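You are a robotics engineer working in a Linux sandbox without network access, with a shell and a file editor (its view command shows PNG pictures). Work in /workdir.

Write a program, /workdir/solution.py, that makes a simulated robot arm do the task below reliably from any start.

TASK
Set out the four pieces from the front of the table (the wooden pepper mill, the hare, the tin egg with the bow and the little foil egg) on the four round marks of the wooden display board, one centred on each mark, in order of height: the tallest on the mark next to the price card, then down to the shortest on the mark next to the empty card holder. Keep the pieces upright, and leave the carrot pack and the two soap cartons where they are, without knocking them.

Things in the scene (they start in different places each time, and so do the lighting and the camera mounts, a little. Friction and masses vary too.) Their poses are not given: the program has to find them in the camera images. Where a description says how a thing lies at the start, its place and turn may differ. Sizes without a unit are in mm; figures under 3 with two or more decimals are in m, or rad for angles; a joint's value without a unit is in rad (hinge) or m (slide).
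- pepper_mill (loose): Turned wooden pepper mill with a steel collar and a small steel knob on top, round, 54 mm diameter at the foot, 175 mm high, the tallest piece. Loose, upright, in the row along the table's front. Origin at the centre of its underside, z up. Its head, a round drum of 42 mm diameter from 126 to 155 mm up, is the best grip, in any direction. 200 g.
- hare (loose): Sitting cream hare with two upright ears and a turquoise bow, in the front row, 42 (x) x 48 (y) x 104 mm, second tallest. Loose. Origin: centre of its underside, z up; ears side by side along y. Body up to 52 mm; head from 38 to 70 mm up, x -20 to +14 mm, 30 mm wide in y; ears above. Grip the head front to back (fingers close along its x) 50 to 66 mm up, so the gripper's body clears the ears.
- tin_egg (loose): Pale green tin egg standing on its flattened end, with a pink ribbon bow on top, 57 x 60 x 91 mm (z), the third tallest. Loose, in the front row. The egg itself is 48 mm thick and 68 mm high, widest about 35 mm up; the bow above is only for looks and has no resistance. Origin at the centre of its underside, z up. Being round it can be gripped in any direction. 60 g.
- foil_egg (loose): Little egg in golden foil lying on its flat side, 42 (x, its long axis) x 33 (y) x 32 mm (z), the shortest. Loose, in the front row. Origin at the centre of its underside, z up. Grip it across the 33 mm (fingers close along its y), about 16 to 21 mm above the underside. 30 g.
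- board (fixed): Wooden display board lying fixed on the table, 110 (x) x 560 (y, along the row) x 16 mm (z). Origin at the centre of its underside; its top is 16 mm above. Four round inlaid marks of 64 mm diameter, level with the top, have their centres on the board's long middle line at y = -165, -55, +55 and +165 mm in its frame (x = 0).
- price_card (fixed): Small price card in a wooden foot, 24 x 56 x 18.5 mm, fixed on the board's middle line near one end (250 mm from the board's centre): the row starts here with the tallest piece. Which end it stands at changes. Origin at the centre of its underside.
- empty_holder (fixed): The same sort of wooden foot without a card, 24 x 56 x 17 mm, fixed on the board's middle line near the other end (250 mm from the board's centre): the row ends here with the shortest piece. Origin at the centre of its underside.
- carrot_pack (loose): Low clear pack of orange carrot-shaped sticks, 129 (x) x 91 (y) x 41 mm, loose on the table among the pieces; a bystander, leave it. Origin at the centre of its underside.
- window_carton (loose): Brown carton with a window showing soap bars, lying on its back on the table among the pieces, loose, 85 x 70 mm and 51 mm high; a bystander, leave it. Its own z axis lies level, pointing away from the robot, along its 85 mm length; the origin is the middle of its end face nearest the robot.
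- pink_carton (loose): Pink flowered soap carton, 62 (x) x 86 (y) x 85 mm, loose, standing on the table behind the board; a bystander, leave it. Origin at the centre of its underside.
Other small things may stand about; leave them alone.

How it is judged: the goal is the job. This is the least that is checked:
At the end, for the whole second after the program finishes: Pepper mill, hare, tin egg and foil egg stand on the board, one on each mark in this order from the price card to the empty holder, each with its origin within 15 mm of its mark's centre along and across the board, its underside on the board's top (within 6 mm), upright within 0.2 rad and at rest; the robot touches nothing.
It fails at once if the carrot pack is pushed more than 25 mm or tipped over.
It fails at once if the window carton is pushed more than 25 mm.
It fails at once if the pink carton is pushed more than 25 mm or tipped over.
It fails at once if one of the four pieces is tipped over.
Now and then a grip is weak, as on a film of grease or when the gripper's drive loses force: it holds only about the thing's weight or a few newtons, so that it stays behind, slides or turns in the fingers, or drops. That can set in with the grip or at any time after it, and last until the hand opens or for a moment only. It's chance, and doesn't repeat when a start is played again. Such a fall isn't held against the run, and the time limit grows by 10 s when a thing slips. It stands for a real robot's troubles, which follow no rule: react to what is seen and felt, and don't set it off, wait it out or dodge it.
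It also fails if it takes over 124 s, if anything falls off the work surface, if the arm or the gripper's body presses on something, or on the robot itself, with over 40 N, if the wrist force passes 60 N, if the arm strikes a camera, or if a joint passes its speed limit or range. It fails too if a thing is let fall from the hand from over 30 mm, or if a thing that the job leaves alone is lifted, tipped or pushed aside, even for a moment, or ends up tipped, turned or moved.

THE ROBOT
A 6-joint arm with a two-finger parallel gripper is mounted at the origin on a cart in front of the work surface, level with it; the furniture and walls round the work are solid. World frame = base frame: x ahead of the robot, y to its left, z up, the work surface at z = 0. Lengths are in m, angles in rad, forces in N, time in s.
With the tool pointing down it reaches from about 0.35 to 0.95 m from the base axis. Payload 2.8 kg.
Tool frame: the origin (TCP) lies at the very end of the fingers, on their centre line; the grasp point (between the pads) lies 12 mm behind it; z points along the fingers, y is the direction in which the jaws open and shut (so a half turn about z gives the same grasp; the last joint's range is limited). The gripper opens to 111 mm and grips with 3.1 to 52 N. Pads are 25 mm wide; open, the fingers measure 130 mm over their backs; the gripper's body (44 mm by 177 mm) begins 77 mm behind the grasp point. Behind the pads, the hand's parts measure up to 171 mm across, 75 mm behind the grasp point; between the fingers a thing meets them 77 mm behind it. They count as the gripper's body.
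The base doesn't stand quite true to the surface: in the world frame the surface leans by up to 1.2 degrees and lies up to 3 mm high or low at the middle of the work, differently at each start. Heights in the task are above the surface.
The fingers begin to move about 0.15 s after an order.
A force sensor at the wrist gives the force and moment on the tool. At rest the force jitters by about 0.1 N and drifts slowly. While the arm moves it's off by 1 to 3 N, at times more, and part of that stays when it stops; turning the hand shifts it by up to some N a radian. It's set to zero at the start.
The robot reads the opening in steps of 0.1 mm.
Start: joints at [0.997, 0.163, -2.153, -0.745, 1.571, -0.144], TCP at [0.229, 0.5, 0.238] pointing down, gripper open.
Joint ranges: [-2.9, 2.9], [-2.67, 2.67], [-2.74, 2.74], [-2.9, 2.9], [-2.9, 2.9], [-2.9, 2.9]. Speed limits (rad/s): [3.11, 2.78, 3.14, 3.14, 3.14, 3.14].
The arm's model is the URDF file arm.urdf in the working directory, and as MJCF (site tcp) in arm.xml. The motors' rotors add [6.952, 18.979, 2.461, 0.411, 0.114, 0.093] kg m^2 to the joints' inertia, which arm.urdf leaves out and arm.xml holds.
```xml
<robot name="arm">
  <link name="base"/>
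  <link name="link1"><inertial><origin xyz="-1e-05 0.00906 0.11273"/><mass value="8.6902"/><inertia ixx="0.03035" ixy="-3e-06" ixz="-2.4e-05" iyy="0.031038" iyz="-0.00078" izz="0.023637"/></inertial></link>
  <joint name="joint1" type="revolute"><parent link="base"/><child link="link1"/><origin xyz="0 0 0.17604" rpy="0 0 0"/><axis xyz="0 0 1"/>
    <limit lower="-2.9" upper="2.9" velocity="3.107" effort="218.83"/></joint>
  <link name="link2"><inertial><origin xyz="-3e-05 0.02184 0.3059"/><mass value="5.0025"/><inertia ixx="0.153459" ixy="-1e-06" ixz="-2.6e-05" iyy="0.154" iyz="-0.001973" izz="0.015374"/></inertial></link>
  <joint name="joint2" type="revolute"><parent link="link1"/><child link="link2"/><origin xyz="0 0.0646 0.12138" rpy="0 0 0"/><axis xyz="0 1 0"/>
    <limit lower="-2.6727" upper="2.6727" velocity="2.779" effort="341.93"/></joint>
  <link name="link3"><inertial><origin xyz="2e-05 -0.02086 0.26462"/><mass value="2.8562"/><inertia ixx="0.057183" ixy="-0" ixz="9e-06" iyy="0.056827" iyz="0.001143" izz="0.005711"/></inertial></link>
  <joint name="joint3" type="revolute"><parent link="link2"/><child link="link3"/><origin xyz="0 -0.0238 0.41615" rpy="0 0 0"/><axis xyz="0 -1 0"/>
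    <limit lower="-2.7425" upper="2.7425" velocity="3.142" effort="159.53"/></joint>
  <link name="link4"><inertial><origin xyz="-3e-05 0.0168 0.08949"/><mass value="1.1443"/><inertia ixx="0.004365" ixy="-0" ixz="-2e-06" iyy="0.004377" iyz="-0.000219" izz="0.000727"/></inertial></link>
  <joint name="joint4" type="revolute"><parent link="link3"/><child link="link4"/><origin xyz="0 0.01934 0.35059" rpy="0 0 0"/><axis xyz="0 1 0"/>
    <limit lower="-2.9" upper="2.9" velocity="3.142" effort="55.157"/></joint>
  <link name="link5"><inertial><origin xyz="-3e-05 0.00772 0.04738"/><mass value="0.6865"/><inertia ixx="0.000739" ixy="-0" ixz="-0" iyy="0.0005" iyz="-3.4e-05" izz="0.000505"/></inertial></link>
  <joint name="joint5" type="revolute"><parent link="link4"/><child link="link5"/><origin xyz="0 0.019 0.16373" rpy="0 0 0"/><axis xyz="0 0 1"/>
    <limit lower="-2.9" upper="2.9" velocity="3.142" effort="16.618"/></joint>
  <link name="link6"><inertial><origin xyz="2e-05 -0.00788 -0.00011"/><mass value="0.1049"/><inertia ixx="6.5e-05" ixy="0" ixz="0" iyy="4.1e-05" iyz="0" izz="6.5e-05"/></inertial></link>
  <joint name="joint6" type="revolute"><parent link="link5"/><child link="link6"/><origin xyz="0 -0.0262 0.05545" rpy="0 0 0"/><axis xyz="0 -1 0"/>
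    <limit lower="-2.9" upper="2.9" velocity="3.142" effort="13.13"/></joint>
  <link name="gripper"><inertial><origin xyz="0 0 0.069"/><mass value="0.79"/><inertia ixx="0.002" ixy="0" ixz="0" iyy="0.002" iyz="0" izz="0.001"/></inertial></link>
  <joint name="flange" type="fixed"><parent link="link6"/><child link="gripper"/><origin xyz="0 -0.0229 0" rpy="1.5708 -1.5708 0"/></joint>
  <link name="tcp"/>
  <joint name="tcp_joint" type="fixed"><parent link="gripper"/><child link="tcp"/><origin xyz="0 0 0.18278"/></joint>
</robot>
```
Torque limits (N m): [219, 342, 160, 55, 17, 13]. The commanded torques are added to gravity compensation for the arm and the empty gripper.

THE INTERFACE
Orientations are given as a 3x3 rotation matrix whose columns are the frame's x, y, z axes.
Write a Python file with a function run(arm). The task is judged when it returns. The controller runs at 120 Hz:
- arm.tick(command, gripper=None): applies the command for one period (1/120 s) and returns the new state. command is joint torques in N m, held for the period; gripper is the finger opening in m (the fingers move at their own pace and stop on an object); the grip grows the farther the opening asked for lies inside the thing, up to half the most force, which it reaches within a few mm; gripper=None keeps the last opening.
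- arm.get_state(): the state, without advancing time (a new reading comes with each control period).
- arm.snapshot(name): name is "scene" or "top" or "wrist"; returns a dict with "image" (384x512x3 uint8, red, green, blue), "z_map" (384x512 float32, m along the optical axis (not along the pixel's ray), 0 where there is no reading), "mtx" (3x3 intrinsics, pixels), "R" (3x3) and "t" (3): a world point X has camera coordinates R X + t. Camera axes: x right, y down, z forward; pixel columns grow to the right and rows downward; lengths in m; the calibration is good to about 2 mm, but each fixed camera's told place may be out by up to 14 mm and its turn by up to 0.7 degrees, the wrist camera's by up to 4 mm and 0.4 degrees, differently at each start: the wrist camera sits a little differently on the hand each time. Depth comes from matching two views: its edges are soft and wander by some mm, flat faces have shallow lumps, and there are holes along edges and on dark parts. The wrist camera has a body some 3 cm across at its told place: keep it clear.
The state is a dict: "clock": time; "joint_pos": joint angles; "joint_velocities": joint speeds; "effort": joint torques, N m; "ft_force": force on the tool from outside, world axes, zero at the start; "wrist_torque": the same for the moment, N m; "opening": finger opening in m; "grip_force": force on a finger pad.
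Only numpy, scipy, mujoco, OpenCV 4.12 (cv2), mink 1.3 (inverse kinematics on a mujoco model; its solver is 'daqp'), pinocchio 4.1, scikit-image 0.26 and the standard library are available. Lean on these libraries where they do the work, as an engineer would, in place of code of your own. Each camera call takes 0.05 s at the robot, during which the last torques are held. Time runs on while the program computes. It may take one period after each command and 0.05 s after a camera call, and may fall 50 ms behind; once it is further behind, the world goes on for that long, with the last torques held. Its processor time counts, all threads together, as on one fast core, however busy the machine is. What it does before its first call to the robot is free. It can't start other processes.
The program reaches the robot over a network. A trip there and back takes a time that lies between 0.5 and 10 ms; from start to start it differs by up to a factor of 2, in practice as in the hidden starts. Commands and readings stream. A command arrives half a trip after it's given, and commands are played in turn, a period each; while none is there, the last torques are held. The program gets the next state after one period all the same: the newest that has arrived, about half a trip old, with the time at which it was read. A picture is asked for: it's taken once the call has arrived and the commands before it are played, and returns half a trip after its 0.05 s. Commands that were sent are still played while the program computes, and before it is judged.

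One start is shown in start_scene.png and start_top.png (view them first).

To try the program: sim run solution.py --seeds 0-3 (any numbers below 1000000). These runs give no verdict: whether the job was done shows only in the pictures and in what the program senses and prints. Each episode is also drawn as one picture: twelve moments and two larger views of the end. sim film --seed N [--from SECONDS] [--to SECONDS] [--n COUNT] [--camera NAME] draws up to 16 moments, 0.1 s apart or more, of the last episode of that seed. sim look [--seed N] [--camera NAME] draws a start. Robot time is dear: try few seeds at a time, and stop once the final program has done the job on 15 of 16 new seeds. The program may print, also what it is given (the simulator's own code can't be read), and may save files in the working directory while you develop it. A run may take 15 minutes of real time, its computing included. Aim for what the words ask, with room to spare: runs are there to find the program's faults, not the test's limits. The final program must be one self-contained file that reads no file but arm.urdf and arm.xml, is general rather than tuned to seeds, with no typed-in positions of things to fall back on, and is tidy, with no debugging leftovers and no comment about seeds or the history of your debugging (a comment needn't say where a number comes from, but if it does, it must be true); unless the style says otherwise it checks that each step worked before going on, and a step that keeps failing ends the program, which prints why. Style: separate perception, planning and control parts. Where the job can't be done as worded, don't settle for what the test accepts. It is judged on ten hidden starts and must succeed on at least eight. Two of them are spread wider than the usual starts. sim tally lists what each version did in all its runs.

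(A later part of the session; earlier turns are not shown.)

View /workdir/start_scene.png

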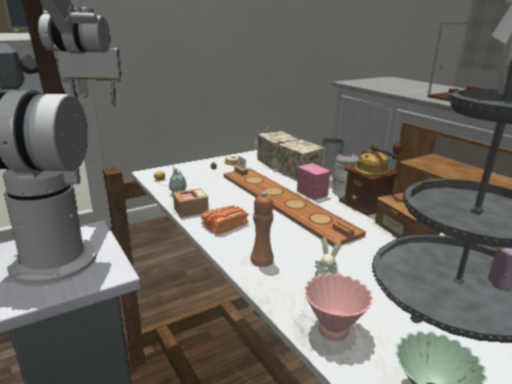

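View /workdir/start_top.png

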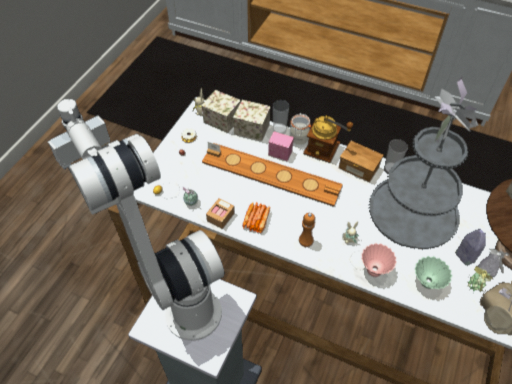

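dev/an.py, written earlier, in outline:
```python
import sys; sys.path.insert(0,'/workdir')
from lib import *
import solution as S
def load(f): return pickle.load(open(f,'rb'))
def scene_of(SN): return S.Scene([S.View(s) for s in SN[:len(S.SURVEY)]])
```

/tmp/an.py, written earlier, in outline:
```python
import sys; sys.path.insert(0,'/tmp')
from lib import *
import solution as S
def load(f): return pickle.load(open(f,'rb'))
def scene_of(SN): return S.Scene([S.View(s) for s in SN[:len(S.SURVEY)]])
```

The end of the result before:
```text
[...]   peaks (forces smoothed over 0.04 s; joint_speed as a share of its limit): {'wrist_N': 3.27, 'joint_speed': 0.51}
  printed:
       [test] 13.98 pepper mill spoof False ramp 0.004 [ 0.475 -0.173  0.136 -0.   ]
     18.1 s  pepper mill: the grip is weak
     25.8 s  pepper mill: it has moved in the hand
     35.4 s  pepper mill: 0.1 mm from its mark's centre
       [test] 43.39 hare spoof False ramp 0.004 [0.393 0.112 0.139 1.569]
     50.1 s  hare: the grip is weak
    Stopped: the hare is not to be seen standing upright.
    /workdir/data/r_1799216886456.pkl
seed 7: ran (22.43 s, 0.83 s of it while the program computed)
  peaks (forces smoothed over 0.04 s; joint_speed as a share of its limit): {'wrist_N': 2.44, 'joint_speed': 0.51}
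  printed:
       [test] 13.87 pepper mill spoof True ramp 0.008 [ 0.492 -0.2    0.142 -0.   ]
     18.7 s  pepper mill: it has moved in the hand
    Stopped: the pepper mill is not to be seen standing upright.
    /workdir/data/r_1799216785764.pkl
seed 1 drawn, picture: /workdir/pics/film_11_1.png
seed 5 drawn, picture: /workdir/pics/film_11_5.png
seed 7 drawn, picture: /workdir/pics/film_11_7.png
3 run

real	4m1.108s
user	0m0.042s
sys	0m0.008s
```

```bash
cd /workdir; rm data/r_1799216963864.pkl; python dev/an.py data/r_1799216785764.pkl 12 19; cp pics/an.png pics/an7.png; cp pics/map.png pics/map7.png; python dev/an.py data/r_1799216886456.pkl 12 27; sim film --seed 7 --from 13.8 --to 18.4 --n 16 --camera wrist; sim film --seed 5 --from 39 --to 51 --n 16
```

View /workdir/pics/an7.png

View /workdir/pics/an.png

View /workdir/pics/map.png

```text
8.22 __init__ snap5 cpu1.15 None
10.43 locate snap6 cpu0.05 ('pepper mill', array([ 0.4709, -0.2271]), array([ 0.4709, -0.2271]), np.float64(1.4062698232334883))
10.43 plan_carry snap6 cpu0.16 ('pepper mill', array([ 0.4709, -0.2271,  0.128 ,  0.    ]), 0.066, np.float64(0.05), 'z', np.float64(0.136), np.float64(0.152), 'yaw', np.float64(0.0), 'T', np.float64(1.6))
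12.63 close snap6 cpu0.03 (0.04141, 26.001037301612087)
17.36 lower snap20 cpu0.16 (array([ 0.502 , -0.1956,  0.126 , -0.    ]), 'pepper mill')
18.73 transfer snap20 cpu0.90 ('pepper mill', 'it has moved in the hand')
Calibration(mount=array([[ 1.    , -0.0044, -0.0026,  0.0027],
       [ 0.0044,  1.    , -0.0049, -0.0006],
       [ 0.0026,  0.0049,  1.    ,  0.0006],
       [ 0.    ,  0.    ,  0.    ,  1.    ]]), table=array([[ 1.    , -0.0001, -0.0097,  0.    ],
       [-0.0001,  0.9999, -0.0165,  0.    ],
       [ 0.0097,  0.0165,  0.9998, -0.0047],
       [ 0.    ,  0.    ,  0.    ,  1.    ]]))
8.22 __init__ snap5 cpu1.10 None
10.38 locate snap6 cpu0.05 ('pepper mill', array([ 0.4267, -0.1979]), array([ 0.4267, -0.1979]), np.float64(1.3761544609819891))
10.38 plan_carry snap6 cpu0.21 ('pepper mill', array([ 0.4267, -0.1979,  0.128 ,  0.    ]), 0.066, np.float64(0.05), 'z', np.float64(0.136), np.float64(0.152), 'yaw', np.float64(0.0), 'T', np.float64(5.1))
12.61 close snap6 cpu0.03 (0.04141, 25.99932197132148)
16.73 lower snap21 cpu0.12 (array([ 0.5135, -0.1355,  0.126 , -0.    ]), 'pepper mill')
18.11 transfer snap21 cpu0.90 ('pepper mill', 'the grip is weak')
18.16 locate snap22 cpu0.05 ('pepper mill', array([ 0.5185, -0.1321]), array([ 0.5185, -0.1321]), np.float64(1.2946508621703754))
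18.16 plan_carry snap22 cpu0.18 ('pepper mill', array([ 0.5185, -0.1321,  0.128 ,  0.    ]), 0.066, np.float64(0.05), 'z', np.float64(0.1466), np.float64(0.152), 'yaw', np.float64(0.0), 'T', np.float64(3.9))
20.40 close snap22 cpu0.03 (0.041511, 25.99966876561055)
24.46 lower snap34 cpu0.13 (array([ 0.5277, -0.1251,  0.1303,  0.    ]), 'pepper mill')
25.81 transfer snap34 cpu0.86 ('pepper mill', 'it has moved in the hand')
25.86 locate snap35 cpu0.06 ('pepper mill', array([ 0.5276, -0.125 ]), array([ 0.5276, -0.125 ]), np.float64(1.3812669136292977))
25.86 plan_carry snap35 cpu0.20 ('pepper mill', array([ 0.5276, -0.125 ,  0.128 ,  0.    ]), 0.066, np.float64(0.05), 'z', np.float64(0.152), np.float64(0.152), 'yaw', np.float64(0.0), 'T', np.float64(3.7))
28.08 close snap35 cpu0.03 (0.041309, 25.999852765817195)
34.07 lower snap73 cpu0.05 (array([ 0.634 ,  0.1955,  0.1438, -0.    ]), 'pepper mill')
35.37 transfer snap73 cpu1.15 ('pepper mill', None)
35.42 locate snap74 cpu0.06 ('pepper mill', array([0.6341, 0.1955]), array([0.6341, 0.1955]), np.float64(1.2491609745661867))
36.60 locate snap75 cpu0.04 ('hare', array([0.4151, 0.2914]), array([0.4178, 0.2901]), np.float64(1.1498988985327778))
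36.60 plan_carry snap75 cpu0.22 ('hare', array([0.4178, 0.2901, 0.046 , 1.1499]), 0.052000000000000005, np.float64(0.010235561858472311), 'z', np.float64(0.054), np.float64(0.145), 'yaw', np.float64(1.57), 'T', np.float64(7.0))
39.23 close snap75 cpu0.02 (0.03232, 26.00016301017604)
48.39 lower snap110 cpu0.29 (array([0.3995, 0.0923, 0.044 , 1.5688]), 'hare')
50.07 transfer snap110 cpu1.51 ('hare', 'the grip is weak')
Calibration(mount=array([[ 1.    ,  0.0019,  0.    ,  0.0001],
       [-0.0019,  1.    , -0.0013,  0.0026],
       [-0.    ,  0.0013,  1.    , -0.0005],
       [ 0.    ,  0.    ,  0.    ,  1.    ]]), table=array([[ 1.    , -0.    , -0.0001,  0.    ],
       [-0.    ,  0.9998, -0.0174,  0.    ],
       [ 0.0001,  0.0174,  0.9998, -0.0015],
       [ 0.    ,  0.    ,  0.    ,  1.    ]]))
picture: /workdir/pics/part_0_7.png
picture: /workdir/pics/part_1_5.png
```

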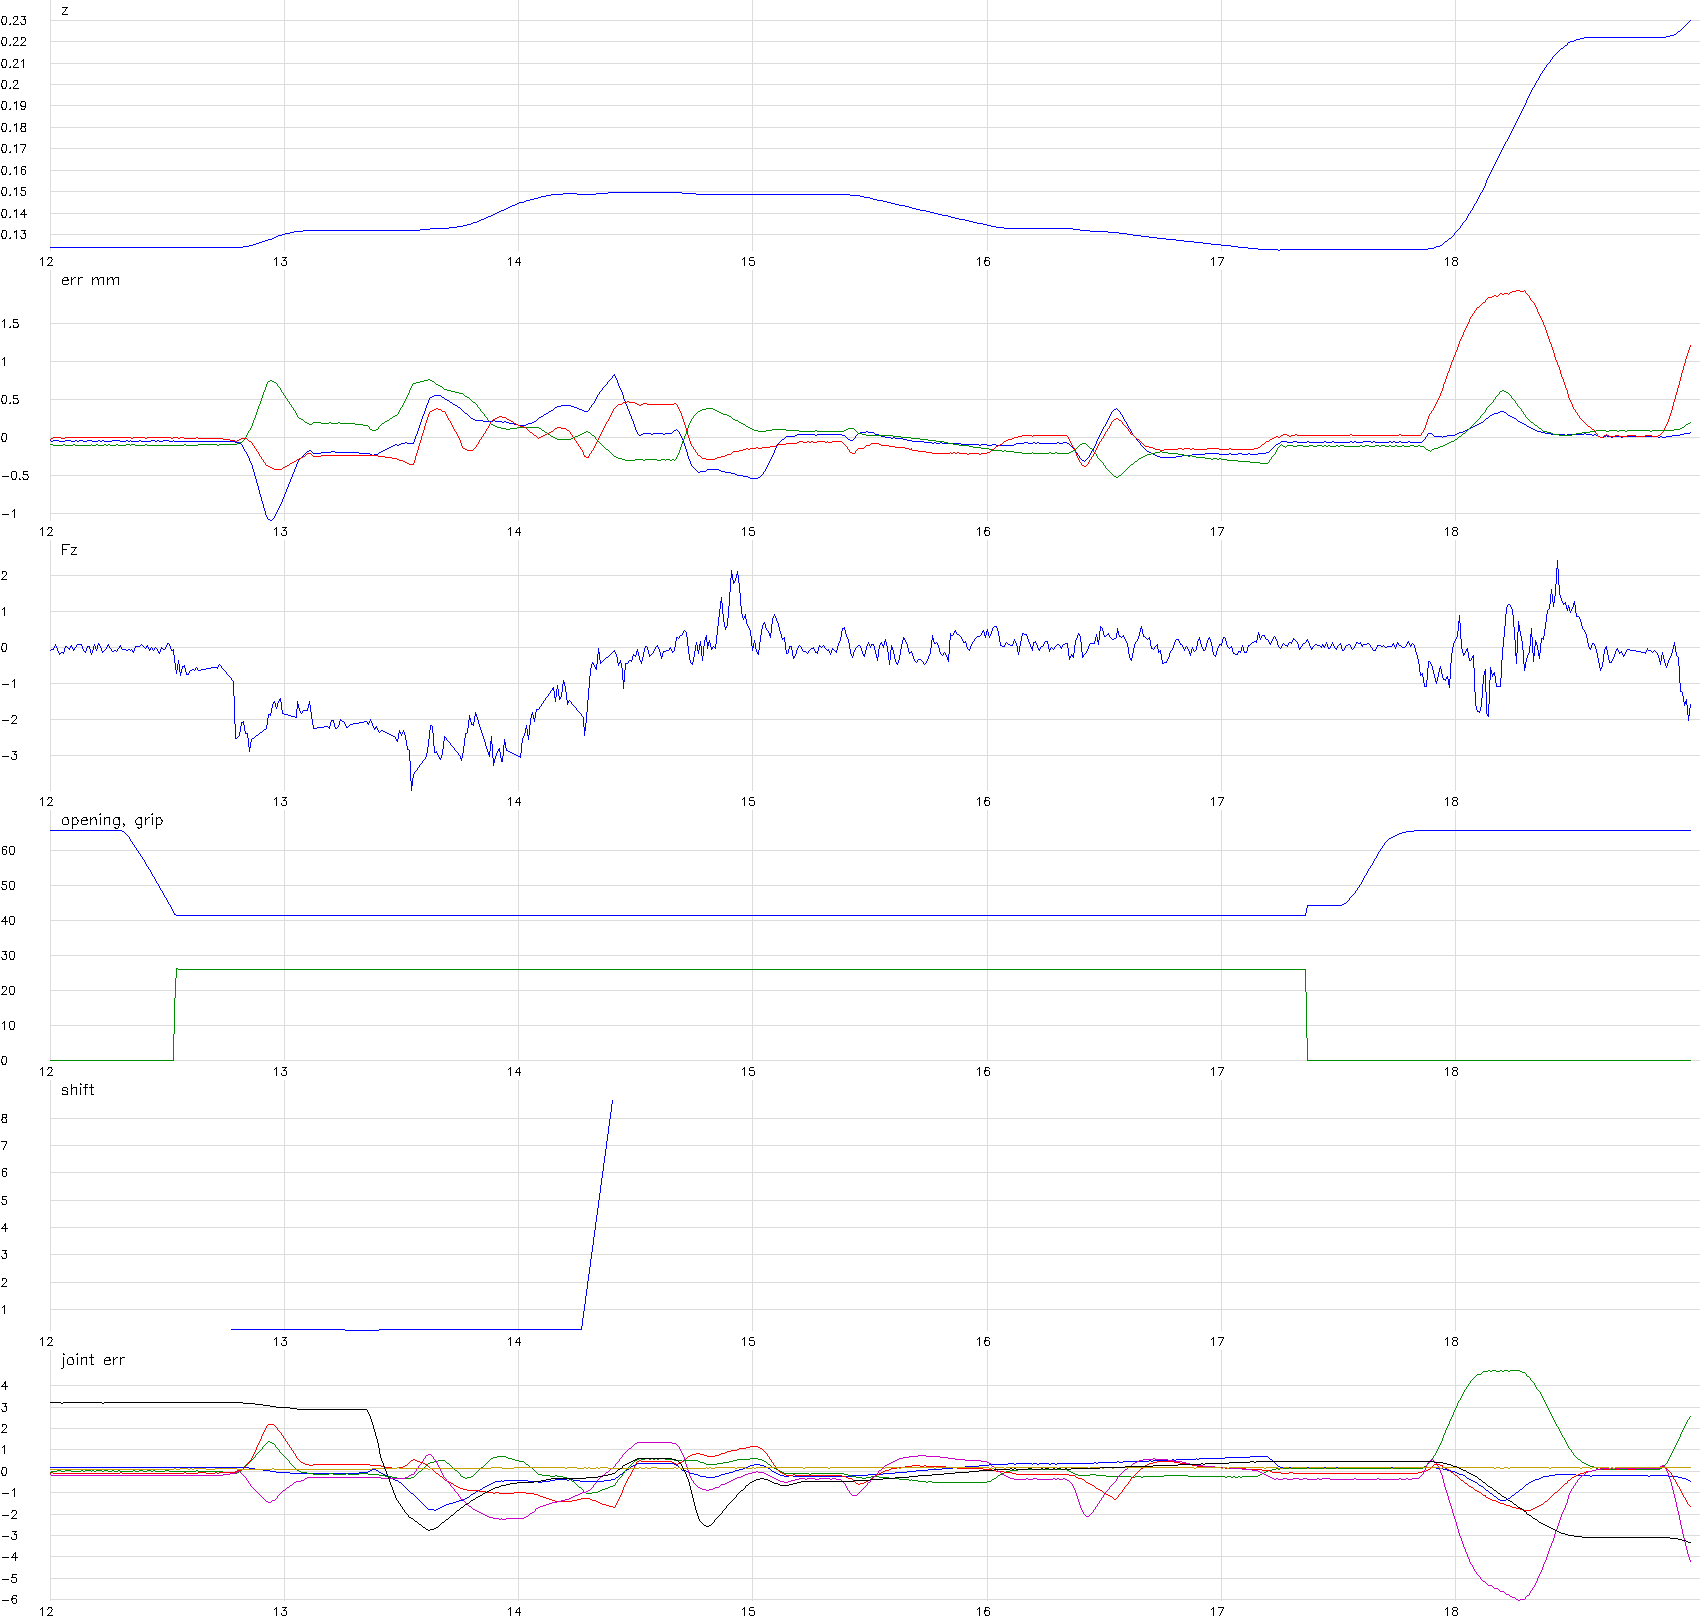

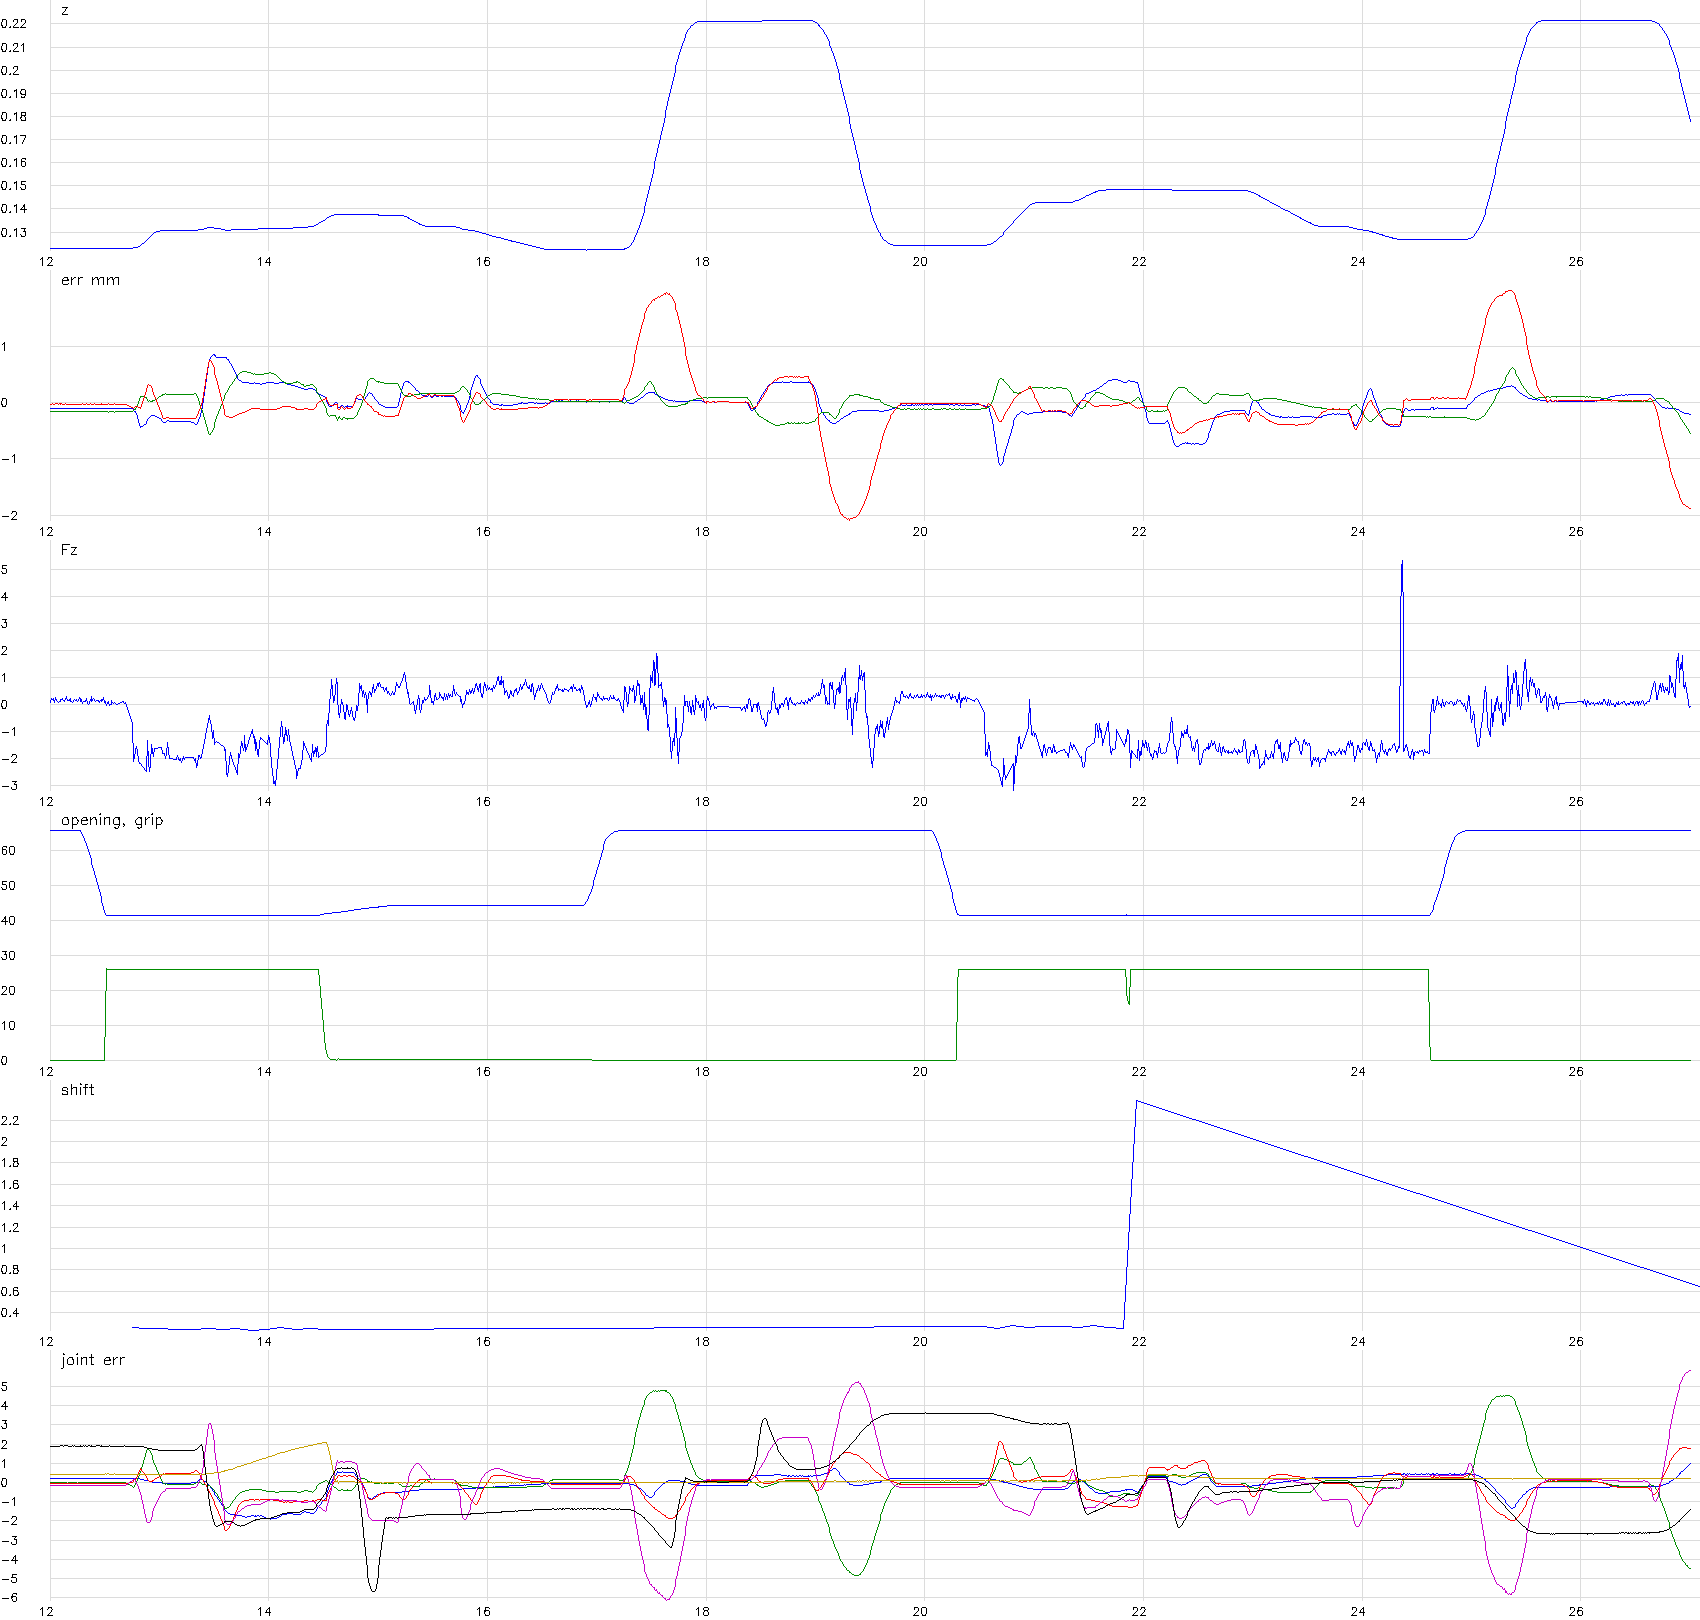

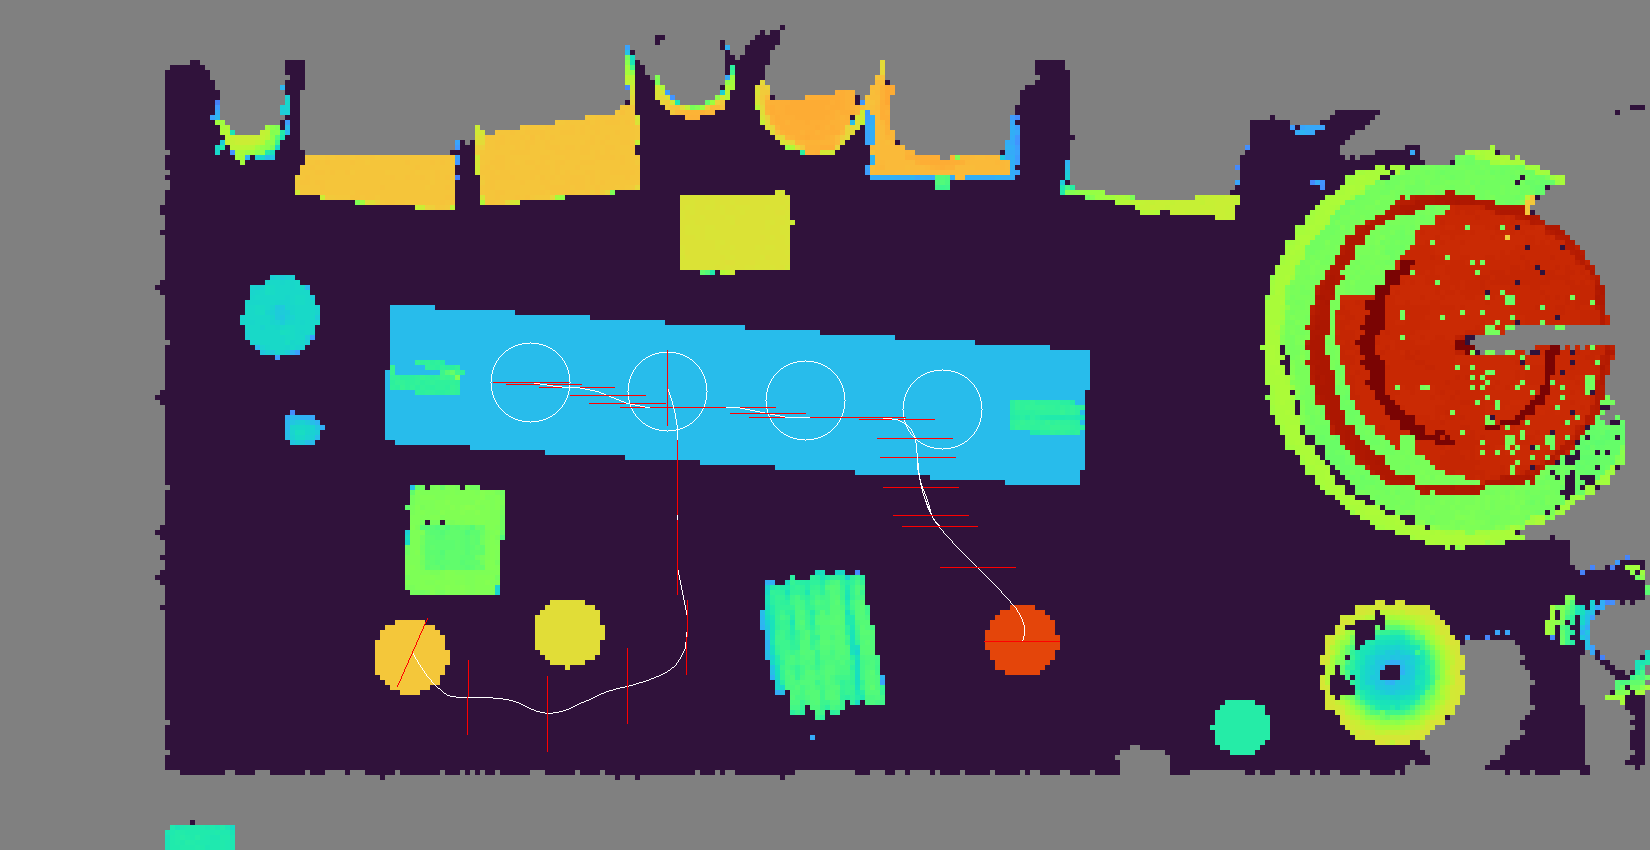

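View /workdir/pics/part_0_7.png

View /workdir/pics/part_1_5.png

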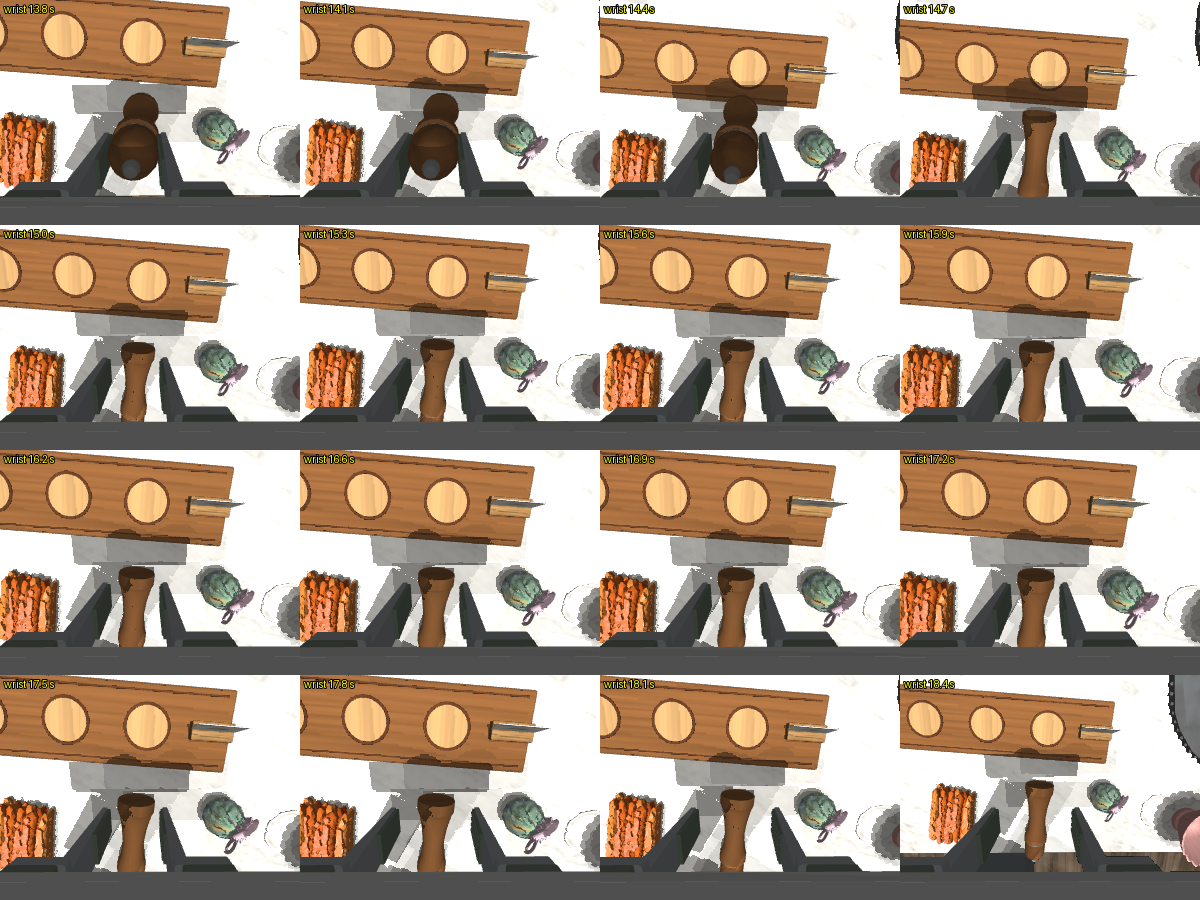

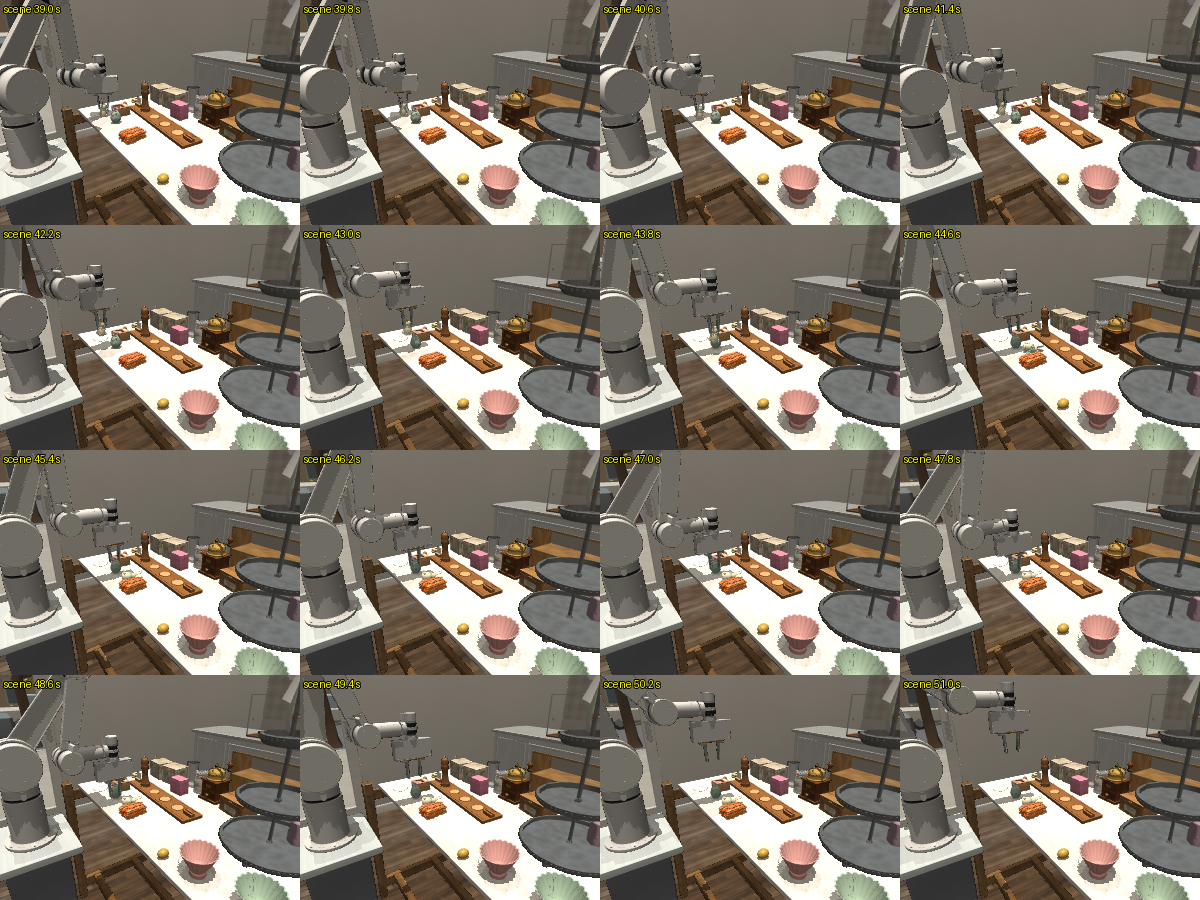

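```bash
cd /workdir; cat > dev/v11.py <<'E'
from an import *
for f in sorted(glob.glob('data/r_*')):
    L,SN,EV=load(f); sc=scene_of(SN); V=[S.View(s) for s in SN[:6]]; b=sc.board
    def cnt(P,lo=0.026):
        P=P[(P[:,2]>.016+lo)&(P[:,2]<.086)]; l=(P[:,:2]-b.centre)@S.turn(b.angle); return [int(np.sum(S.box_distance(l-[e,0],(.025,.012))<0)) for e in (-.25,.25)]
    P,C=sc.calibration.cloud(V); R=[v.cloud(v.depth>.19) for v in V]; Q=np.concatenate([S.transform(sc.calibration.camera(v),r[0]) for v,r in zip(V,R)]); QC=np.concatenate([r[1] for r in R])
    g=lambda C:np.ptp(C,axis=1)<0.25*C.max(1)
    print(f,b.centre,'sound',cnt(P),'raw',cnt(Q),'raw grey',cnt(Q[g(QC)],0.02),'sound grey',cnt(P[g(C)],0.02))
E
python dev/v11.py
```

```text
data/r_1799215952266.pkl [ 0.6298 -0.0053] sound [412, 0] raw [581, 10] raw grey [661, 1] sound grey [504, 0]
data/r_1799216192237.pkl [ 0.6404 -0.0834] sound [516, 0] raw [638, 0] raw grey [702, 0] sound grey [603, 0]
data/r_1799216233736.pkl [ 0.6202 -0.0702] sound [458, 0] raw [551, 8] raw grey [629, 0] sound grey [548, 0]
data/r_1799216298152.pkl [0.6233 0.0553] sound [736, 0] raw [1284, 0] raw grey [1315, 0] sound grey [855, 0]
data/r_1799216304945.pkl [ 0.6025 -0.082 ] sound [0, 297] raw [0, 592] raw grey [0, 625] sound grey [0, 333]
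data/r_1799216785764.pkl [ 0.6018 -0.0412] sound [333, 0] raw [408, 6] raw grey [450, 0] sound grey [385, 0]
data/r_1799216886456.pkl [0.6232 0.0308] sound [0, 19] raw [1, 89] raw grey [0, 59] sound grey [0, 13]
```

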